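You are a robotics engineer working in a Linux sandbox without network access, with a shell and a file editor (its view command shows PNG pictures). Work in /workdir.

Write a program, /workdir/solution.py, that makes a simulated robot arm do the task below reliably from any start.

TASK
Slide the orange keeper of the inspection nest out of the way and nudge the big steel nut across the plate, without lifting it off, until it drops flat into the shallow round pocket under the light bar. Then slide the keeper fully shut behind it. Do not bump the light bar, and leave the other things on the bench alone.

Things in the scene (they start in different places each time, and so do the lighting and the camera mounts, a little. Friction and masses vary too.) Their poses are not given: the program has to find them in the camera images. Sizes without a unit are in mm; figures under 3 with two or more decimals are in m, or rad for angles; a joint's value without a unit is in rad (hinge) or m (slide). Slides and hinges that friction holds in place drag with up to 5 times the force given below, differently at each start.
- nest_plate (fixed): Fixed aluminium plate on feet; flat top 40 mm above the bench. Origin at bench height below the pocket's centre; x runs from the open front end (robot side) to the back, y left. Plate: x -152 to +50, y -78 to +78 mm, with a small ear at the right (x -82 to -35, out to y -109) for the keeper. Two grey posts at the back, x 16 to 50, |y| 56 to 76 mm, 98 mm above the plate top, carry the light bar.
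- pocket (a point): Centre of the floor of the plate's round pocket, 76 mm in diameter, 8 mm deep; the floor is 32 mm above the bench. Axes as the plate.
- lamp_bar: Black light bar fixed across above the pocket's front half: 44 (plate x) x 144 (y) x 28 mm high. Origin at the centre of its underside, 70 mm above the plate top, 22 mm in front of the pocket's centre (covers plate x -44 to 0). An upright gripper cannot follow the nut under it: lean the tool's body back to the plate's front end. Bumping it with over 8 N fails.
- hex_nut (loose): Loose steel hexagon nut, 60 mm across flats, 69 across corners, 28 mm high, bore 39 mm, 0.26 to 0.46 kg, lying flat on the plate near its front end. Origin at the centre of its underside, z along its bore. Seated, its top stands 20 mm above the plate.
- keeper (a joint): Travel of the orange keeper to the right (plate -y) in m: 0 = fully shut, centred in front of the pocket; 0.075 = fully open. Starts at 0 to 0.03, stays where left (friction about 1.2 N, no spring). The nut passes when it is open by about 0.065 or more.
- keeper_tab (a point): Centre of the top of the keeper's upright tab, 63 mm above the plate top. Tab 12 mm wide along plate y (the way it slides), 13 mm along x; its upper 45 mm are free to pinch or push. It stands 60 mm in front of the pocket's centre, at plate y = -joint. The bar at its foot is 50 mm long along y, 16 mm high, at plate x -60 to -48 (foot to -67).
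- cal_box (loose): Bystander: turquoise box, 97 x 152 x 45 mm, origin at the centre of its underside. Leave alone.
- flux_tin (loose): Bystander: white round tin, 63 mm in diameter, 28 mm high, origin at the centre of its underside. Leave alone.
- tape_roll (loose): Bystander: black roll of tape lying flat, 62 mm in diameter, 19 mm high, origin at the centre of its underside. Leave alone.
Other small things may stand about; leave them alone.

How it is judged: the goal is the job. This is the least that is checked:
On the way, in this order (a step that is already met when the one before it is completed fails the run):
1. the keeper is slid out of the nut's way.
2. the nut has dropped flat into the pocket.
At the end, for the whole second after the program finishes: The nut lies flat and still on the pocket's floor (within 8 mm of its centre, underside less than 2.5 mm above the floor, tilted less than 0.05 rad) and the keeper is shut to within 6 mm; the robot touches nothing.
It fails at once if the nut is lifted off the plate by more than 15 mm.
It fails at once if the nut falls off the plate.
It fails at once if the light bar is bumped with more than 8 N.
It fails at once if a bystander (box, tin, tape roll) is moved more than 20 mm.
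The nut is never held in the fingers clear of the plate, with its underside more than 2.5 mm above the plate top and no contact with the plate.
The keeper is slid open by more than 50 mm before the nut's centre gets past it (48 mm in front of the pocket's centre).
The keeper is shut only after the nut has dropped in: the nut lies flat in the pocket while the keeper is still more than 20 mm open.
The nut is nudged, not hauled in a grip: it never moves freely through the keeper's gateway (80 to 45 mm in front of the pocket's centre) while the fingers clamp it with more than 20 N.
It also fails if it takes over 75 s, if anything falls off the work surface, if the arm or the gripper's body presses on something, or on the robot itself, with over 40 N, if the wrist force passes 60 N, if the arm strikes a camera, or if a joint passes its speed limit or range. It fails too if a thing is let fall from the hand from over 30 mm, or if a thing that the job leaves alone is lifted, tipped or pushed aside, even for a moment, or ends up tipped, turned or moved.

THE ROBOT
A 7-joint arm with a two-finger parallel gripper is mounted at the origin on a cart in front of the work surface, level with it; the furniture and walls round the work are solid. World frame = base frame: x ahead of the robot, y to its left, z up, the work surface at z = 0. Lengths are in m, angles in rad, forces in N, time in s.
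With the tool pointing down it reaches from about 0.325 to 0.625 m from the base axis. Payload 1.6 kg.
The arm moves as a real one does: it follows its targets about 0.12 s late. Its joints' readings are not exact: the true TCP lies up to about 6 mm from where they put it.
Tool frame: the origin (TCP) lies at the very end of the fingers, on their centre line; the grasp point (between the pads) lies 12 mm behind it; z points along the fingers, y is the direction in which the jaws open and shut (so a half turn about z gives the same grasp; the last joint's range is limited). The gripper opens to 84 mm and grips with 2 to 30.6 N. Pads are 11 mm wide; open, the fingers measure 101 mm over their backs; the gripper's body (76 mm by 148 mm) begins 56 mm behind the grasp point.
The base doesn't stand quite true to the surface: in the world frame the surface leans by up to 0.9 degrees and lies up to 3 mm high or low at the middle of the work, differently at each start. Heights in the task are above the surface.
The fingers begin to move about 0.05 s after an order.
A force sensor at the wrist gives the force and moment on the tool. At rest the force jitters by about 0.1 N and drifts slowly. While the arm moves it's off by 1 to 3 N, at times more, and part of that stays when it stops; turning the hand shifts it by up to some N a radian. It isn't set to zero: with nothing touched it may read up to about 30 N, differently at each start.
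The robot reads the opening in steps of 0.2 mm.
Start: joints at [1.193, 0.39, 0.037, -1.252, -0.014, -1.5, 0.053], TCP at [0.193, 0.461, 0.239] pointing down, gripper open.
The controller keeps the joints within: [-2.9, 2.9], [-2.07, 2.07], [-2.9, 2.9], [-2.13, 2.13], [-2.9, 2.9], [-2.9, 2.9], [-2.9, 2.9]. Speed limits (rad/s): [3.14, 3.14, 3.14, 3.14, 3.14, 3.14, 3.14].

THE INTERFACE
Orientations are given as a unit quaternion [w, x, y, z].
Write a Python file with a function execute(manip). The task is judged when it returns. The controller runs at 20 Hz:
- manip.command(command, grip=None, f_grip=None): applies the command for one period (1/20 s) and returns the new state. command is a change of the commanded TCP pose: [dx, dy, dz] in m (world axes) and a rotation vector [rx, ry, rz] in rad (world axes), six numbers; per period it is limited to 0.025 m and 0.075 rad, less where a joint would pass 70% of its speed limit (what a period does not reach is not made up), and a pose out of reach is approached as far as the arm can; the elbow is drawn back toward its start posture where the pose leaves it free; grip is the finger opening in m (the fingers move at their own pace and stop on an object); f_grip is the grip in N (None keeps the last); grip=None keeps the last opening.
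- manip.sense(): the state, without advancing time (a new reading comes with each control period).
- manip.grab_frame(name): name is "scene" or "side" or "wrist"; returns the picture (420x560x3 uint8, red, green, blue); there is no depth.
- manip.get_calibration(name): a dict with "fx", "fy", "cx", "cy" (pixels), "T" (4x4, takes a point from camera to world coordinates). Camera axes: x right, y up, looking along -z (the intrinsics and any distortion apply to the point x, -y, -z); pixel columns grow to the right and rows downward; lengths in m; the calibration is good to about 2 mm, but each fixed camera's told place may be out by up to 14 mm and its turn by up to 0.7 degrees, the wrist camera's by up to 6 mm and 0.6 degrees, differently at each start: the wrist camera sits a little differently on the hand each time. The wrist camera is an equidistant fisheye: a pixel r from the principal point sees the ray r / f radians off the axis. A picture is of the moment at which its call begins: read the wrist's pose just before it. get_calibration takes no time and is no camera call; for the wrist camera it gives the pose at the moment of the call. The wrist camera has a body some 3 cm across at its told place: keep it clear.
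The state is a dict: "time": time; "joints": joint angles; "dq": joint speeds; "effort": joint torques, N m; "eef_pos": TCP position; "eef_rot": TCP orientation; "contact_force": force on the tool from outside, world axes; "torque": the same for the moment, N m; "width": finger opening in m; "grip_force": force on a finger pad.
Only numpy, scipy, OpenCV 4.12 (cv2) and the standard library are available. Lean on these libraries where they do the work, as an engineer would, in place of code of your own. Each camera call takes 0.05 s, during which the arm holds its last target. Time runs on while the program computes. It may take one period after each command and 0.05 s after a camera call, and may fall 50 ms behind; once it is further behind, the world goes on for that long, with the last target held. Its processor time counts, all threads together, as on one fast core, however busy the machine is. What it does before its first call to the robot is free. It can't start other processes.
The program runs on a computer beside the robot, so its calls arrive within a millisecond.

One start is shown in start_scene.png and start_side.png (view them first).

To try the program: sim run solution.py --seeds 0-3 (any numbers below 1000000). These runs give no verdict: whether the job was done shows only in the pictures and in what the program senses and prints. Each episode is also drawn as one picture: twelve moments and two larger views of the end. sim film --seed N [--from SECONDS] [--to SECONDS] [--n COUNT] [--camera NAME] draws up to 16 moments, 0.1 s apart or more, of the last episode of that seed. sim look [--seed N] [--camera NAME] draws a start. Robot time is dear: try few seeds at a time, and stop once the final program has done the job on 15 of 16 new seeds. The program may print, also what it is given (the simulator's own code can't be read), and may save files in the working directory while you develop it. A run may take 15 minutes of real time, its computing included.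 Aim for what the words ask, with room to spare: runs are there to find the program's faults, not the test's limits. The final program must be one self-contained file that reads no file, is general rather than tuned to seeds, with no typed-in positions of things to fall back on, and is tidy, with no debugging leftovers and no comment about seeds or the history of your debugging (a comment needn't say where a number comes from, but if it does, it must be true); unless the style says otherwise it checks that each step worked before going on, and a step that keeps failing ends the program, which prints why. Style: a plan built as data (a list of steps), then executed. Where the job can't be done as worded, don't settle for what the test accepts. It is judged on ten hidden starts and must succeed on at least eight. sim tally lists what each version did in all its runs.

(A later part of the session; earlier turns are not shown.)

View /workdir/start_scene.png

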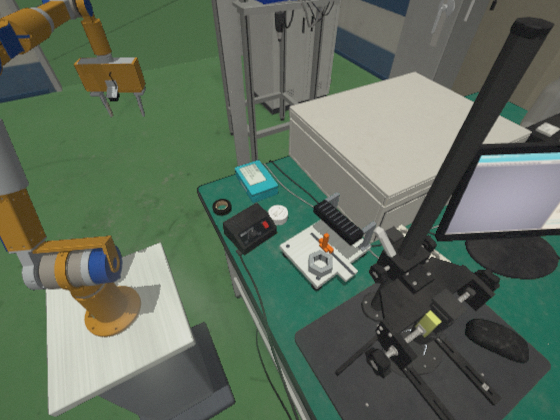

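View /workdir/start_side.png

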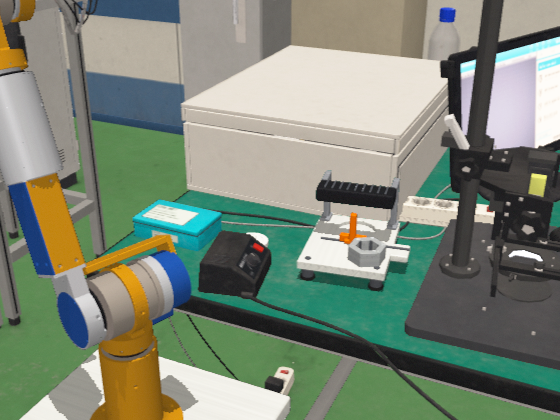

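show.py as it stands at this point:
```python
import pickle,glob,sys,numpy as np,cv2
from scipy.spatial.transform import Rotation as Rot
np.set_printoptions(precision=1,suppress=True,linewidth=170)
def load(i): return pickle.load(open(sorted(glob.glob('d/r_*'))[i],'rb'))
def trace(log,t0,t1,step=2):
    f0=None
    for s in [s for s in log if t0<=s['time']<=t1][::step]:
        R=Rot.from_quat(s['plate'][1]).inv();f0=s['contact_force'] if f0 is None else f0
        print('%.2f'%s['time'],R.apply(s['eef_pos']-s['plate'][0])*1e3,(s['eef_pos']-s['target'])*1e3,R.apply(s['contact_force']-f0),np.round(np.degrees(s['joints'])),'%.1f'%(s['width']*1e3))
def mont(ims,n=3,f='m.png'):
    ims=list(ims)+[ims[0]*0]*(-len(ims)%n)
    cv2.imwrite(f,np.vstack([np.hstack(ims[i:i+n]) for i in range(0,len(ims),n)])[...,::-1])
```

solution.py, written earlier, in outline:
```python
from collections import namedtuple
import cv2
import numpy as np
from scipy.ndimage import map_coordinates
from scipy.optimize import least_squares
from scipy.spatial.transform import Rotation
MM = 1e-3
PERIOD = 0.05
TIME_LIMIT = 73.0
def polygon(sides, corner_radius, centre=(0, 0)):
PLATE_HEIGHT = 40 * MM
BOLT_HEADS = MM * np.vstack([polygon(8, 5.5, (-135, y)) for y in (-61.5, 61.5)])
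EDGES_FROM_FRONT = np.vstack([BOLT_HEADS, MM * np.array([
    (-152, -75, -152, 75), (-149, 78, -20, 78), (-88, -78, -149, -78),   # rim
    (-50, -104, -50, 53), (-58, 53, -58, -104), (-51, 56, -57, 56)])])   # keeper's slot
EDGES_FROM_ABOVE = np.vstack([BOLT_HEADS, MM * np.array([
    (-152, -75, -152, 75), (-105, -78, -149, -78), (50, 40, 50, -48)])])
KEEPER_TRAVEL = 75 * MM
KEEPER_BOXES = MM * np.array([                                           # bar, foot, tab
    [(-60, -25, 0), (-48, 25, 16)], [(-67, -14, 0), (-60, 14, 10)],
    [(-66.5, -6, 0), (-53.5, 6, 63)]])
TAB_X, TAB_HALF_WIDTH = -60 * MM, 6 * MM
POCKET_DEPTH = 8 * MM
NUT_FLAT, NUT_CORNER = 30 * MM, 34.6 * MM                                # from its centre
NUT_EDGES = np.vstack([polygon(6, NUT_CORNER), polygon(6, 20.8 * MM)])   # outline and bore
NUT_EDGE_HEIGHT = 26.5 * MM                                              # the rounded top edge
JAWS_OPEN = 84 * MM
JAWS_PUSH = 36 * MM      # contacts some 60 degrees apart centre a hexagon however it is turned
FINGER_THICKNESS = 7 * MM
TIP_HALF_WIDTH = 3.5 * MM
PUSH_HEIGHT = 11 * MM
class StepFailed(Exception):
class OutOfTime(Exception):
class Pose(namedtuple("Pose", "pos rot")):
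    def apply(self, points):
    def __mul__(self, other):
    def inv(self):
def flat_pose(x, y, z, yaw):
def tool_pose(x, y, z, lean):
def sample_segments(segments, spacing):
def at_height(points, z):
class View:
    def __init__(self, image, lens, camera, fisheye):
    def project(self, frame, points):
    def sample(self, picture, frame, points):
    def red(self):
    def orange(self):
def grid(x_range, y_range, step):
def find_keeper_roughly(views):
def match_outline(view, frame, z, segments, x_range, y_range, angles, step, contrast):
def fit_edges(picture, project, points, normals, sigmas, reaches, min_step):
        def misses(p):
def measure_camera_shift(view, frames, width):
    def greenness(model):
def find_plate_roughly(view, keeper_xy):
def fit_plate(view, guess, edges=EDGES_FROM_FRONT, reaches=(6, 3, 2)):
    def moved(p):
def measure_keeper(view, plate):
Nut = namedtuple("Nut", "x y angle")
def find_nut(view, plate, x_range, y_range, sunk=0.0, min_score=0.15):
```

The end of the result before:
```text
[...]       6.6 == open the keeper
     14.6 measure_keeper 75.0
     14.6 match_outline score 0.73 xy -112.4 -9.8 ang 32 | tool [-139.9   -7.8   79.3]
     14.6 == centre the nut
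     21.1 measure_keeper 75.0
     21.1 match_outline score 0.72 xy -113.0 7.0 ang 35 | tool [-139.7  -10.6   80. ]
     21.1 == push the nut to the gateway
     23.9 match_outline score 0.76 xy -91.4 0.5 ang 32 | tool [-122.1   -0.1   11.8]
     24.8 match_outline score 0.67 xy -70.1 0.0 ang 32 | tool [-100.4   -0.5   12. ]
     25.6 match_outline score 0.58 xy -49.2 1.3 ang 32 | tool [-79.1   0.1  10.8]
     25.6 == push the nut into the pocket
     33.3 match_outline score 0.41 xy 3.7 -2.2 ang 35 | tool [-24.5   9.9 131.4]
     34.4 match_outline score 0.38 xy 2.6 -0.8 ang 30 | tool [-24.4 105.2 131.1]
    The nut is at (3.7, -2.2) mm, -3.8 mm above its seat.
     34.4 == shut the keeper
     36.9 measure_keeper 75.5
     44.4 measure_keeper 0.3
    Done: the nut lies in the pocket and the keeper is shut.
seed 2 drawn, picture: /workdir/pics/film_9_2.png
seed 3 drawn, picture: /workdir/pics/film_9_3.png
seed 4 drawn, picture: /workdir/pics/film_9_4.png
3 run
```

```bash
cd /workdir; cat > off4.py <<'E'
import sys;from show import *
from solution import *
def V(s):
    c=s['c'];R=Rotation.from_quat(np.roll(s['s']['eef_rot'],-1));w=s['n']=='wrist'
    return View(s['im'],c,Pose(c['T'][:3,3]+(R.apply(s['shift']) if w else 0),Rotation.from_matrix(c['T'][:3,:3])),w)
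def PL(s): return Pose(s['plate'][0],Rotation.from_quat(s['plate'][1]))
def over(sh): return [s for s in sh if s['n']=='wrist' and s['plate'] is not None and PL(s).inv().apply(s['s']['eef_pos'])[0]>-.035]
def draw(v,p,items,k=4,c=(-.045,0,0),h=(125,110)):
    u=v.project(p,np.array(c,float)).astype(int);x0,y0=max(u[0]-h[1],0),max(u[1]-h[0],0)
    o=cv2.resize(v.image[y0:y0+2*h[0],x0:x0+2*h[1]],None,fx=k,fy=k,interpolation=cv2.INTER_CUBIC)
    for fr,seg,z in items:
        for q in v.project(fr,at_height(sample_segments(seg,.003)[0],z)): cv2.circle(o,tuple(np.rint((q-(x0,y0)+.5)*k-.5).astype(int).tolist()),1,(255,0,0),-1)
    return o
if __name__=='__main__':
    ims=[]
    for i in (-2,-1):
        log,sh=load(i)
        for s in over(sh)[:2]:
            v=V(s);p=fit_plate(v,PL(s),EDGES_FROM_ABOVE);n=find_nut(v,p,(-.02,.02),(-.02,.02),.008)
            ims.append(draw(v,p,[(p,EDGES_FROM_ABOVE,0),(p,polygon(24,.038),0),(p*flat_pose(n.x,n.y,0,n.angle),NUT_EDGES,.0185)]))
    mont(ims,2)
E
python3 off4.py
```

View /workdir/m.png

View /workdir/pics/film_9_3.png

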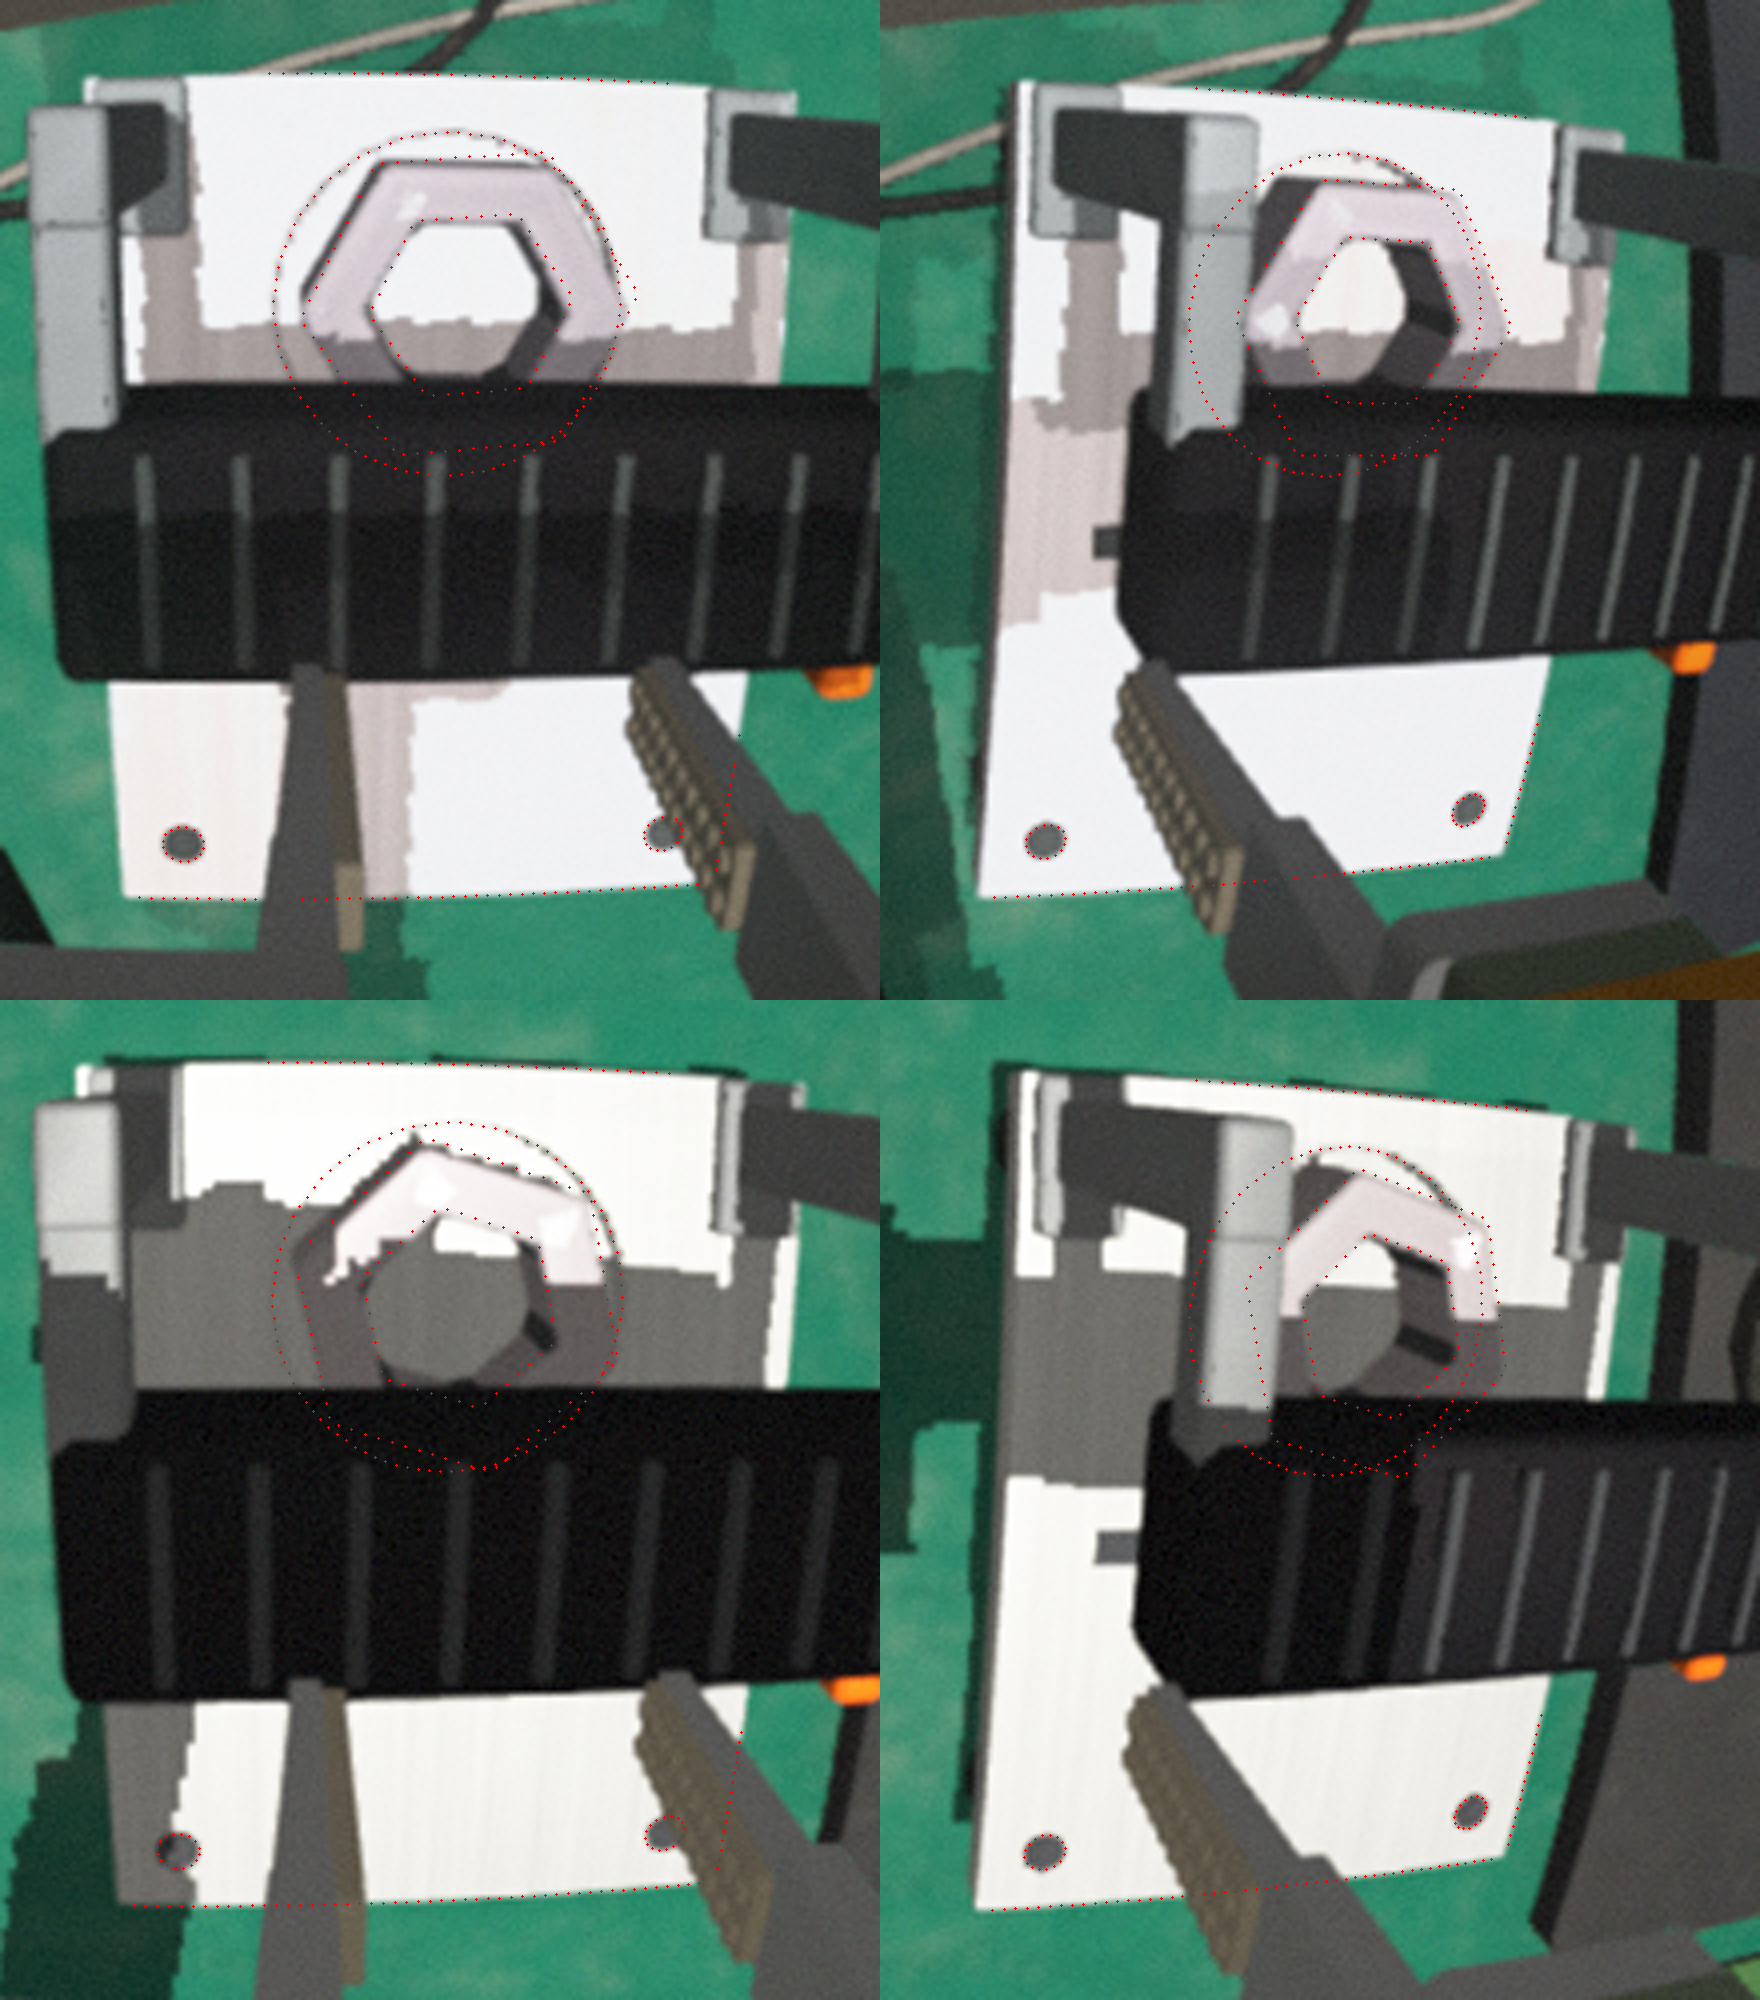

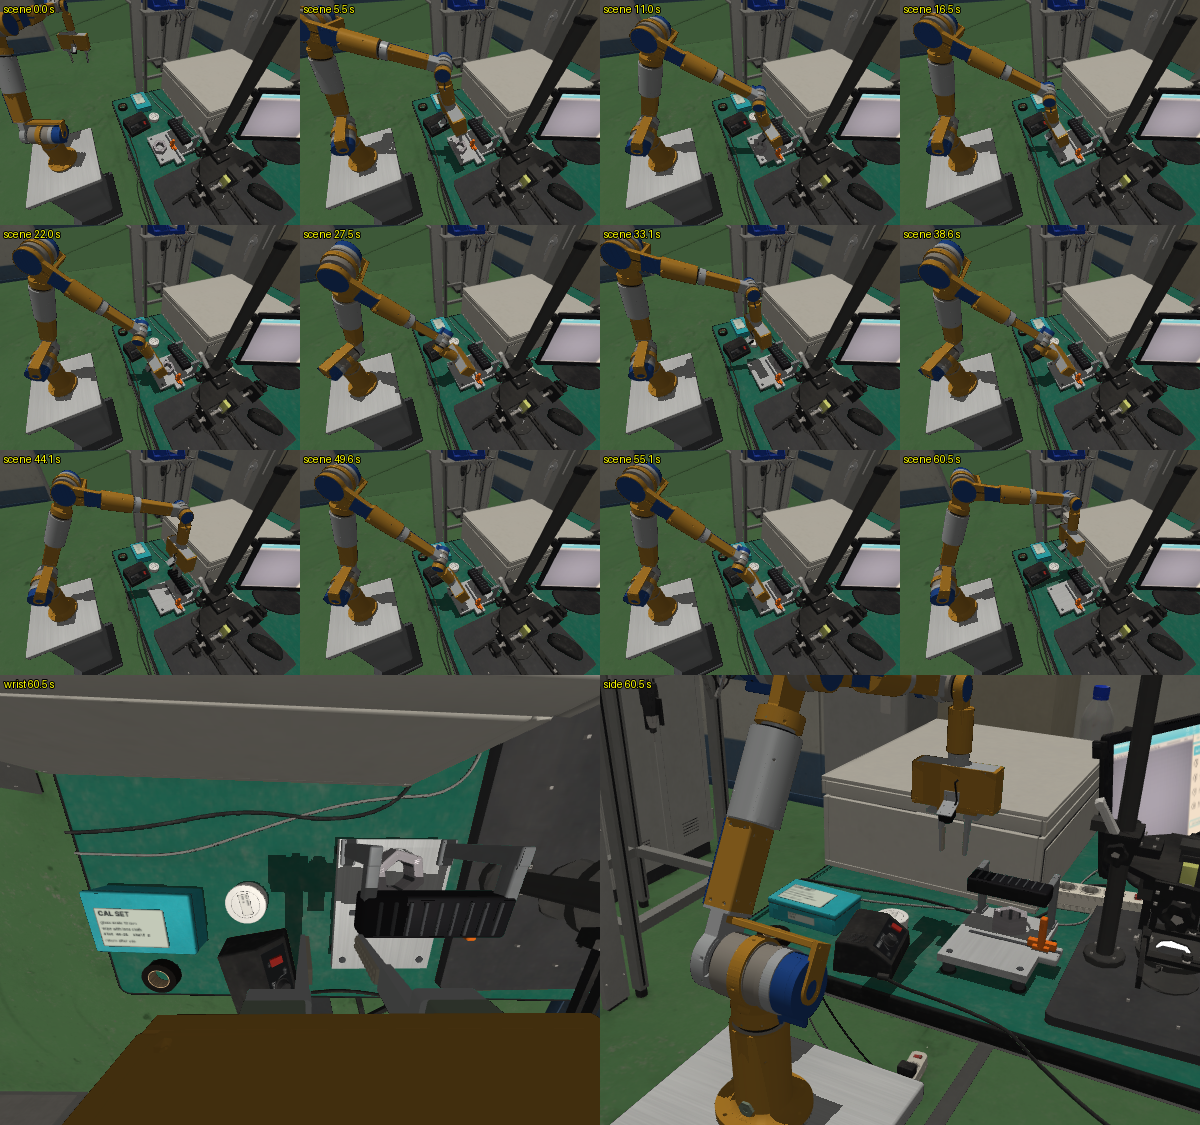

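```bash
cd /workdir; cat > off5.py <<'E'
from off4 import *
import solution as S
EA=np.vstack([BOLT_HEADS, MM*np.array([(-152,-75,-152,75),(-105,-78,-149,-78),(12,-78,-15,-78),(50,40,50,-48)])])
def refine(v,p,n,sunk,zz=0.0265,bore=20.8):
    pts,nor=sample_segments(np.vstack([polygon(6,NUT_CORNER),polygon(6,bore*MM)]),.002)
    nor[np.linalg.norm(pts,axis=1)<.025]*=-1   # away from the metal
    base=p*flat_pose(n.x,n.y,zz-sunk,n.angle)
    eye=base.inv().apply(v.camera.pos)
    wall=((eye[:2]-pts)*nor).sum(1)/eye[2]*.02
    P=at_height(pts,0);inp=(flat_pose(n.x,n.y,0,n.angle)).apply(P)
    keep=(inp[:,0]>-.012)&((wall>.0007)|(wall<0))
    nor=np.where(wall[:,None]>0,-nor,nor)
    prm,share=fit_edges(np.log(v.red()+20),lambda q,m:v.project(p*flat_pose(n.x+q[0],n.y+q[1],zz-sunk,n.angle+q[2]),m),P[keep],at_height(nor,0)[keep],np.array([.005,.005,.1]),(3,2,1.5),.06)
    return Nut(n.x+prm[0],n.y+prm[1],n.angle+prm[2]),share
if __name__=='__main__':
  for i in range(1,len(glob.glob('d/r_*'))):
    log,sh=load(i);o=over(sh)
    for a in range(0,len(o)-1,2):
        N=[];N0=[];sl=[];SH=[]
        for s in o[a:a+2]:
            v=V(s);p=fit_plate(v,PL(s),EA);n=find_nut(v,p,(-.02,.02),(-.02,.02),.008);N0.append(n);n,sh_=refine(v,p,n,.008);N.append(n);SH.append(round(sh_,2))
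            e=p.inv().apply(v.camera.pos);sl.append(e[1]/(e[2]-.0185))
        print(i,np.array(N)[:,:2].ravel()*1e3,np.degrees([n.angle for n in N]),SH,'proud %.1f (coarse %.1f)'%((N[0].y-N[1].y)/(sl[1]-sl[0])*1e3,(N0[0].y-N0[1].y)/(sl[1]-sl[0])*1e3))
E
python3 off5.py
```

```text
1 [ 1.  -0.3  1.  -0.7] [ 0.9 -2. ] [np.float64(0.61), np.float64(0.59)] proud 1.1 (coarse 1.9)
2 [ 0.7 -2.5  1.1 -1.7] [55.3 -3. ] [np.float64(0.51), np.float64(0.63)] proud -2.0 (coarse 0.3)
3 [ 1.  -2.1  1.2 -2.2] [57.4 56.3] [np.float64(0.46), np.float64(0.73)] proud 0.2 (coarse 0.1)
4 [ 1.3 -1.9  1.3 -1.7] [30.  28.9] [np.float64(0.81), np.float64(0.76)] proud -0.7 (coarse -2.4)
5 [0.1 1.4 0.4 0.6] [14.1 14.3] [np.float64(0.67), np.float64(0.61)] proud 2.2 (coarse 3.7)
5 [2.9 1.  3.3 0.5] [14.7 14.2] [np.float64(0.62), np.float64(0.64)] proud 1.4 (coarse 2.2)
5 [3.7 0.7 4.3 0.1] [14.9 14.6] [np.float64(0.65), np.float64(0.62)] proud 1.7 (coarse 2.2)
```

```bash
cd /workdir; cat > off6.py <<'E'
from off4 import *
ims=[]
for i in range(6):
    log,sh=load(i);s=sh[-1];v=V(s);ims.append(draw(v,PL(s),[],5,(-.045,0,.02),(60,65)))
    L=[s for s in log if 'plate' in s];x=[Rot.from_quat(s['plate'][1]).inv().apply(s['eef_pos']-s['plate'][0]) for s in L]
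    k=max(range(len(L)),key=lambda k:x[k][0] if x[k][2]<.02 else -1);print(x[k]*1e3,np.degrees(L[k]['joints']),np.degrees(np.min([s['joints'][3] for s in L])))
mont(ims)
E
python3 off6.py
```

View /workdir/m.png

```text
[-22.3   0.7  11.7] [ -13.7   25.6    3.4 -112.1   14.6   -1.6  -17.9] -114.28162698432705
[-23.7  -0.5  10.8] [ -37.    24.5   24.5 -113.    47.1   -9.8  -71.3] -113.51382175721294
[-23.2  -0.8  10.8] [ -21.8   23.1   11.5 -118.1   17.6    3.4  -23.4] -118.8996303948615
[-23.1  -1.   10.9] [ -22.5   23.1   12.1 -117.9   18.3    2.9  -24.3] -118.74866829597946
[-26.5  -1.5  11.2] [ -13.6   26.4    4.7 -111.6   13.2   -0.3  -16.6] -111.61194934617521
[-21.5   1.2  10.7] [ -43.6   22.9   28.5 -116.9   51.2   -5.9  -72.6] -119.65566420948939
```

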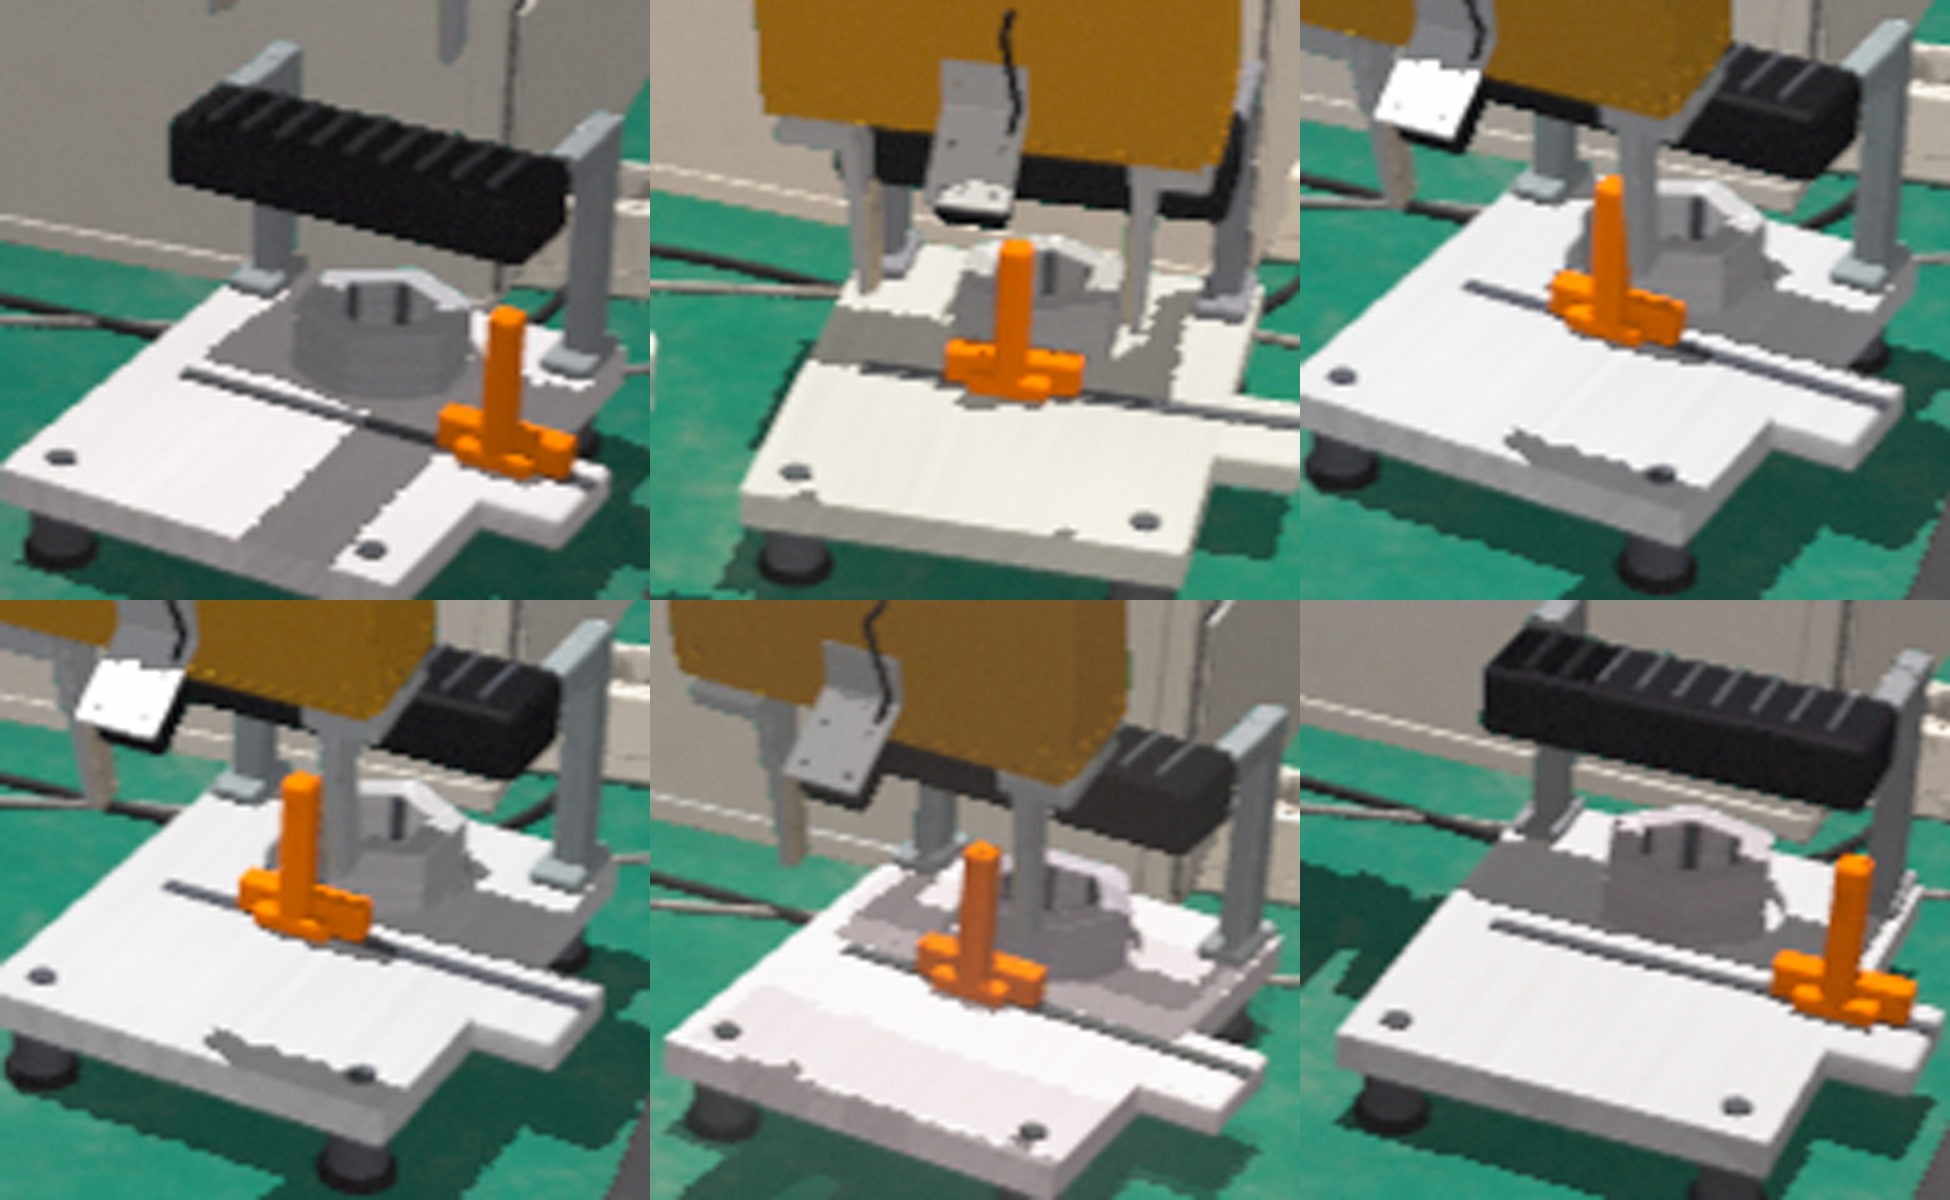

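```bash
cd /workdir; cat > probe3.py <<'E'
import pickle,time
def execute(m):
    o={n:(m.grab_frame(n),m.get_calibration(n)) for n in ('scene','side')}
    pickle.dump(o,open('d/s_%d.pkl'%int(time.time()*1e6),'wb'))
E
sim run probe3.py --seeds 100-129 | grep -c ran
cat > off7.py <<'E'
from off4 import *
R=[];ims=[]
for f in sorted(glob.glob('d/s_*')):
    o=pickle.load(open(f,'rb'));vs=[View(im,c,Pose(c['T'][:3,3],Rotation.from_matrix(c['T'][:3,:3])),False) for im,c in o.values()]
    spots=grid((0.3,0.75),(-.45,.45),.004);ev=1
    for v in vs:
        m=v.orange();ev=ev*cv2.GaussianBlur(np.mean([v.sample(m,flat_pose(0,0,0,0),at_height(spots,.04+z)) for z in np.linspace(0,.063,8)],0),(0,0),3)
    k=find_keeper_roughly(vs);second=ev[np.linalg.norm(spots-k,axis=-1)>.08].max()
    p=find_plate_roughly(vs[0],k)
    try:n=find_nut(vs[0],p,(-.145,-.08),(-.065,.065))
    except StepFailed: n=[0,0]
    yaw=p.rot.as_rotvec()[2];print(k*1e3,'%.3f %.4f'%(ev.max(),second),p.pos*1e3,'%.1f'%np.degrees(yaw),np.array(n[:2])*1e3,'r=%.0f'%(1e3*np.hypot(*p.apply([-.21,0,0])[:2])))
    ims.append(cv2.resize(draw(vs[0],p,[(p,EDGES_FROM_FRONT,0)],2,h=(75,75)),(300,300)))
mont(ims,6)
E
python3 off7.py
```

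View /workdir/m.png

```text
30
[ 512. -154.] 0.039 0.0000 [ 566.6 -146.9   40. ] 7.2 [-108.2  -30.9] r=398
[ 492. -158.] 0.192 0.0000 [ 561.  -115.6   40. ] -4.3 [-110.    -3.8] r=365
[ 544. -158.] 0.240 0.0000 [ 605.2 -118.9   40. ] 2.9 [-115.6   33.6] r=416
[ 544. -126.] 0.118 0.0000 [ 613.  -112.9   40. ] -8.6 [-105.7    8.8] r=413
[ 532. -126.] 0.161 0.0000 [ 599.5 -113.6   40. ] -7.2 [-114.6   20. ] r=401
[ 548. -150.] 0.141 0.0000 [ 609.2 -139.5   40. ] 0.0 [-106.7  -29.9] r=423
[ 528. -126.] 0.129 0.0000 [591.5 -86.6  40. ] 0.0 [-114.6  -24. ] r=391
[ 540. -122.] 0.083 0.0000 [ 597.2 -130.    40. ] 4.3 [-113.1  -33. ] r=414
[ 532. -130.] 0.130 0.0001 [ 593.1 -114.9   40. ] -2.9 [-117.7  -34.1] r=397
[ 544. -134.] 0.222 0.0001 [ 603.5 -125.3   40. ] 0.0 [-117.3   29.2] r=413
[ 528. -110.] 0.126 0.0000 [589.6 -88.2  40. ] -2.9 [-112.1  -23.8] r=388
[ 504. -150.] 0.111 0.0000 [ 561.7 -129.4   40. ] 4.3 [-109.   -31.4] r=381
[ 508. -118.] 0.211 0.0000 [ 572.1 -108.6   40. ] -8.6 [-120.2    0.7] r=373
[ 492. -138.] 0.223 0.0000 [ 553.2 -129.    40. ] 2.9 [-113.4   40.7] r=371
[ 532. -162.] 0.176 0.0000 [ 594.4 -115.8   40. ] 4.3 [-112.1   11.2] r=407
[ 540. -138.] 0.171 0.0000 [ 598.4 -124.4   40. ] 7.2 [-120.9  -29.2] r=418
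[ 504. -126.] 0.144 0.0000 [ 559.7 -100.1   40. ] 8.6 [-123.4   -2.8] r=376
[ 524. -154.] 0.144 0.0000 [ 586.9 -146.1   40. ] -2.9 [-112.4  -17.9] r=401
[ 524. -122.] 0.094 0.0000 [ 583.3 -109.    40. ] -5.7 [-111.9  -36.4] r=385
[ 540. -118.] 0.121 0.0000 [ 598.5 -111.4   40. ] -5.7 [-109.2  -38.9] r=400
[ 528. -134.] 0.204 0.0000 [ 586.8 -126.3   40. ] 1.4 [-111.1   23.2] r=399
[ 536. -174.] 0.111 0.0000 [ 603.2 -148.9   40. ] 2.9 [-122.    -4.8] r=425
[ 528. -178.] 0.151 0.0001 [ 596.6 -136.1   40. ] -5.7 [-108.2    0.5] r=404
[ 528. -174.] 0.203 0.0000 [ 593.7 -138.4   40. ] -5.7 [-116.9   24.9] r=402
[ 540. -114.] 0.108 0.0000 [606.7 -83.2  40. ] 4.3 [-109.8   35.2] r=409
[ 536. -130.] 0.193 0.0000 [ 595.2 -124.7   40. ] -5.7 [-119.5   22.1] r=400
[ 512. -110.] 0.169 0.0000 [568.6 -74.5  40. ] 10.0 [-119.7  -32.3] r=378
[ 492. -162.] 0.161 0.0000 [ 550.6 -142.    40. ] 7.2 [-115.9    7.6] r=381
[ 524. -134.] 0.185 0.0000 [ 587.  -118.1   40. ] -1.4 [-119.1    6. ] r=394
[ 512. -178.] 0.203 0.0000 [ 574.6 -138.7   40. ] 8.6 [-108.    23.9] r=404
```

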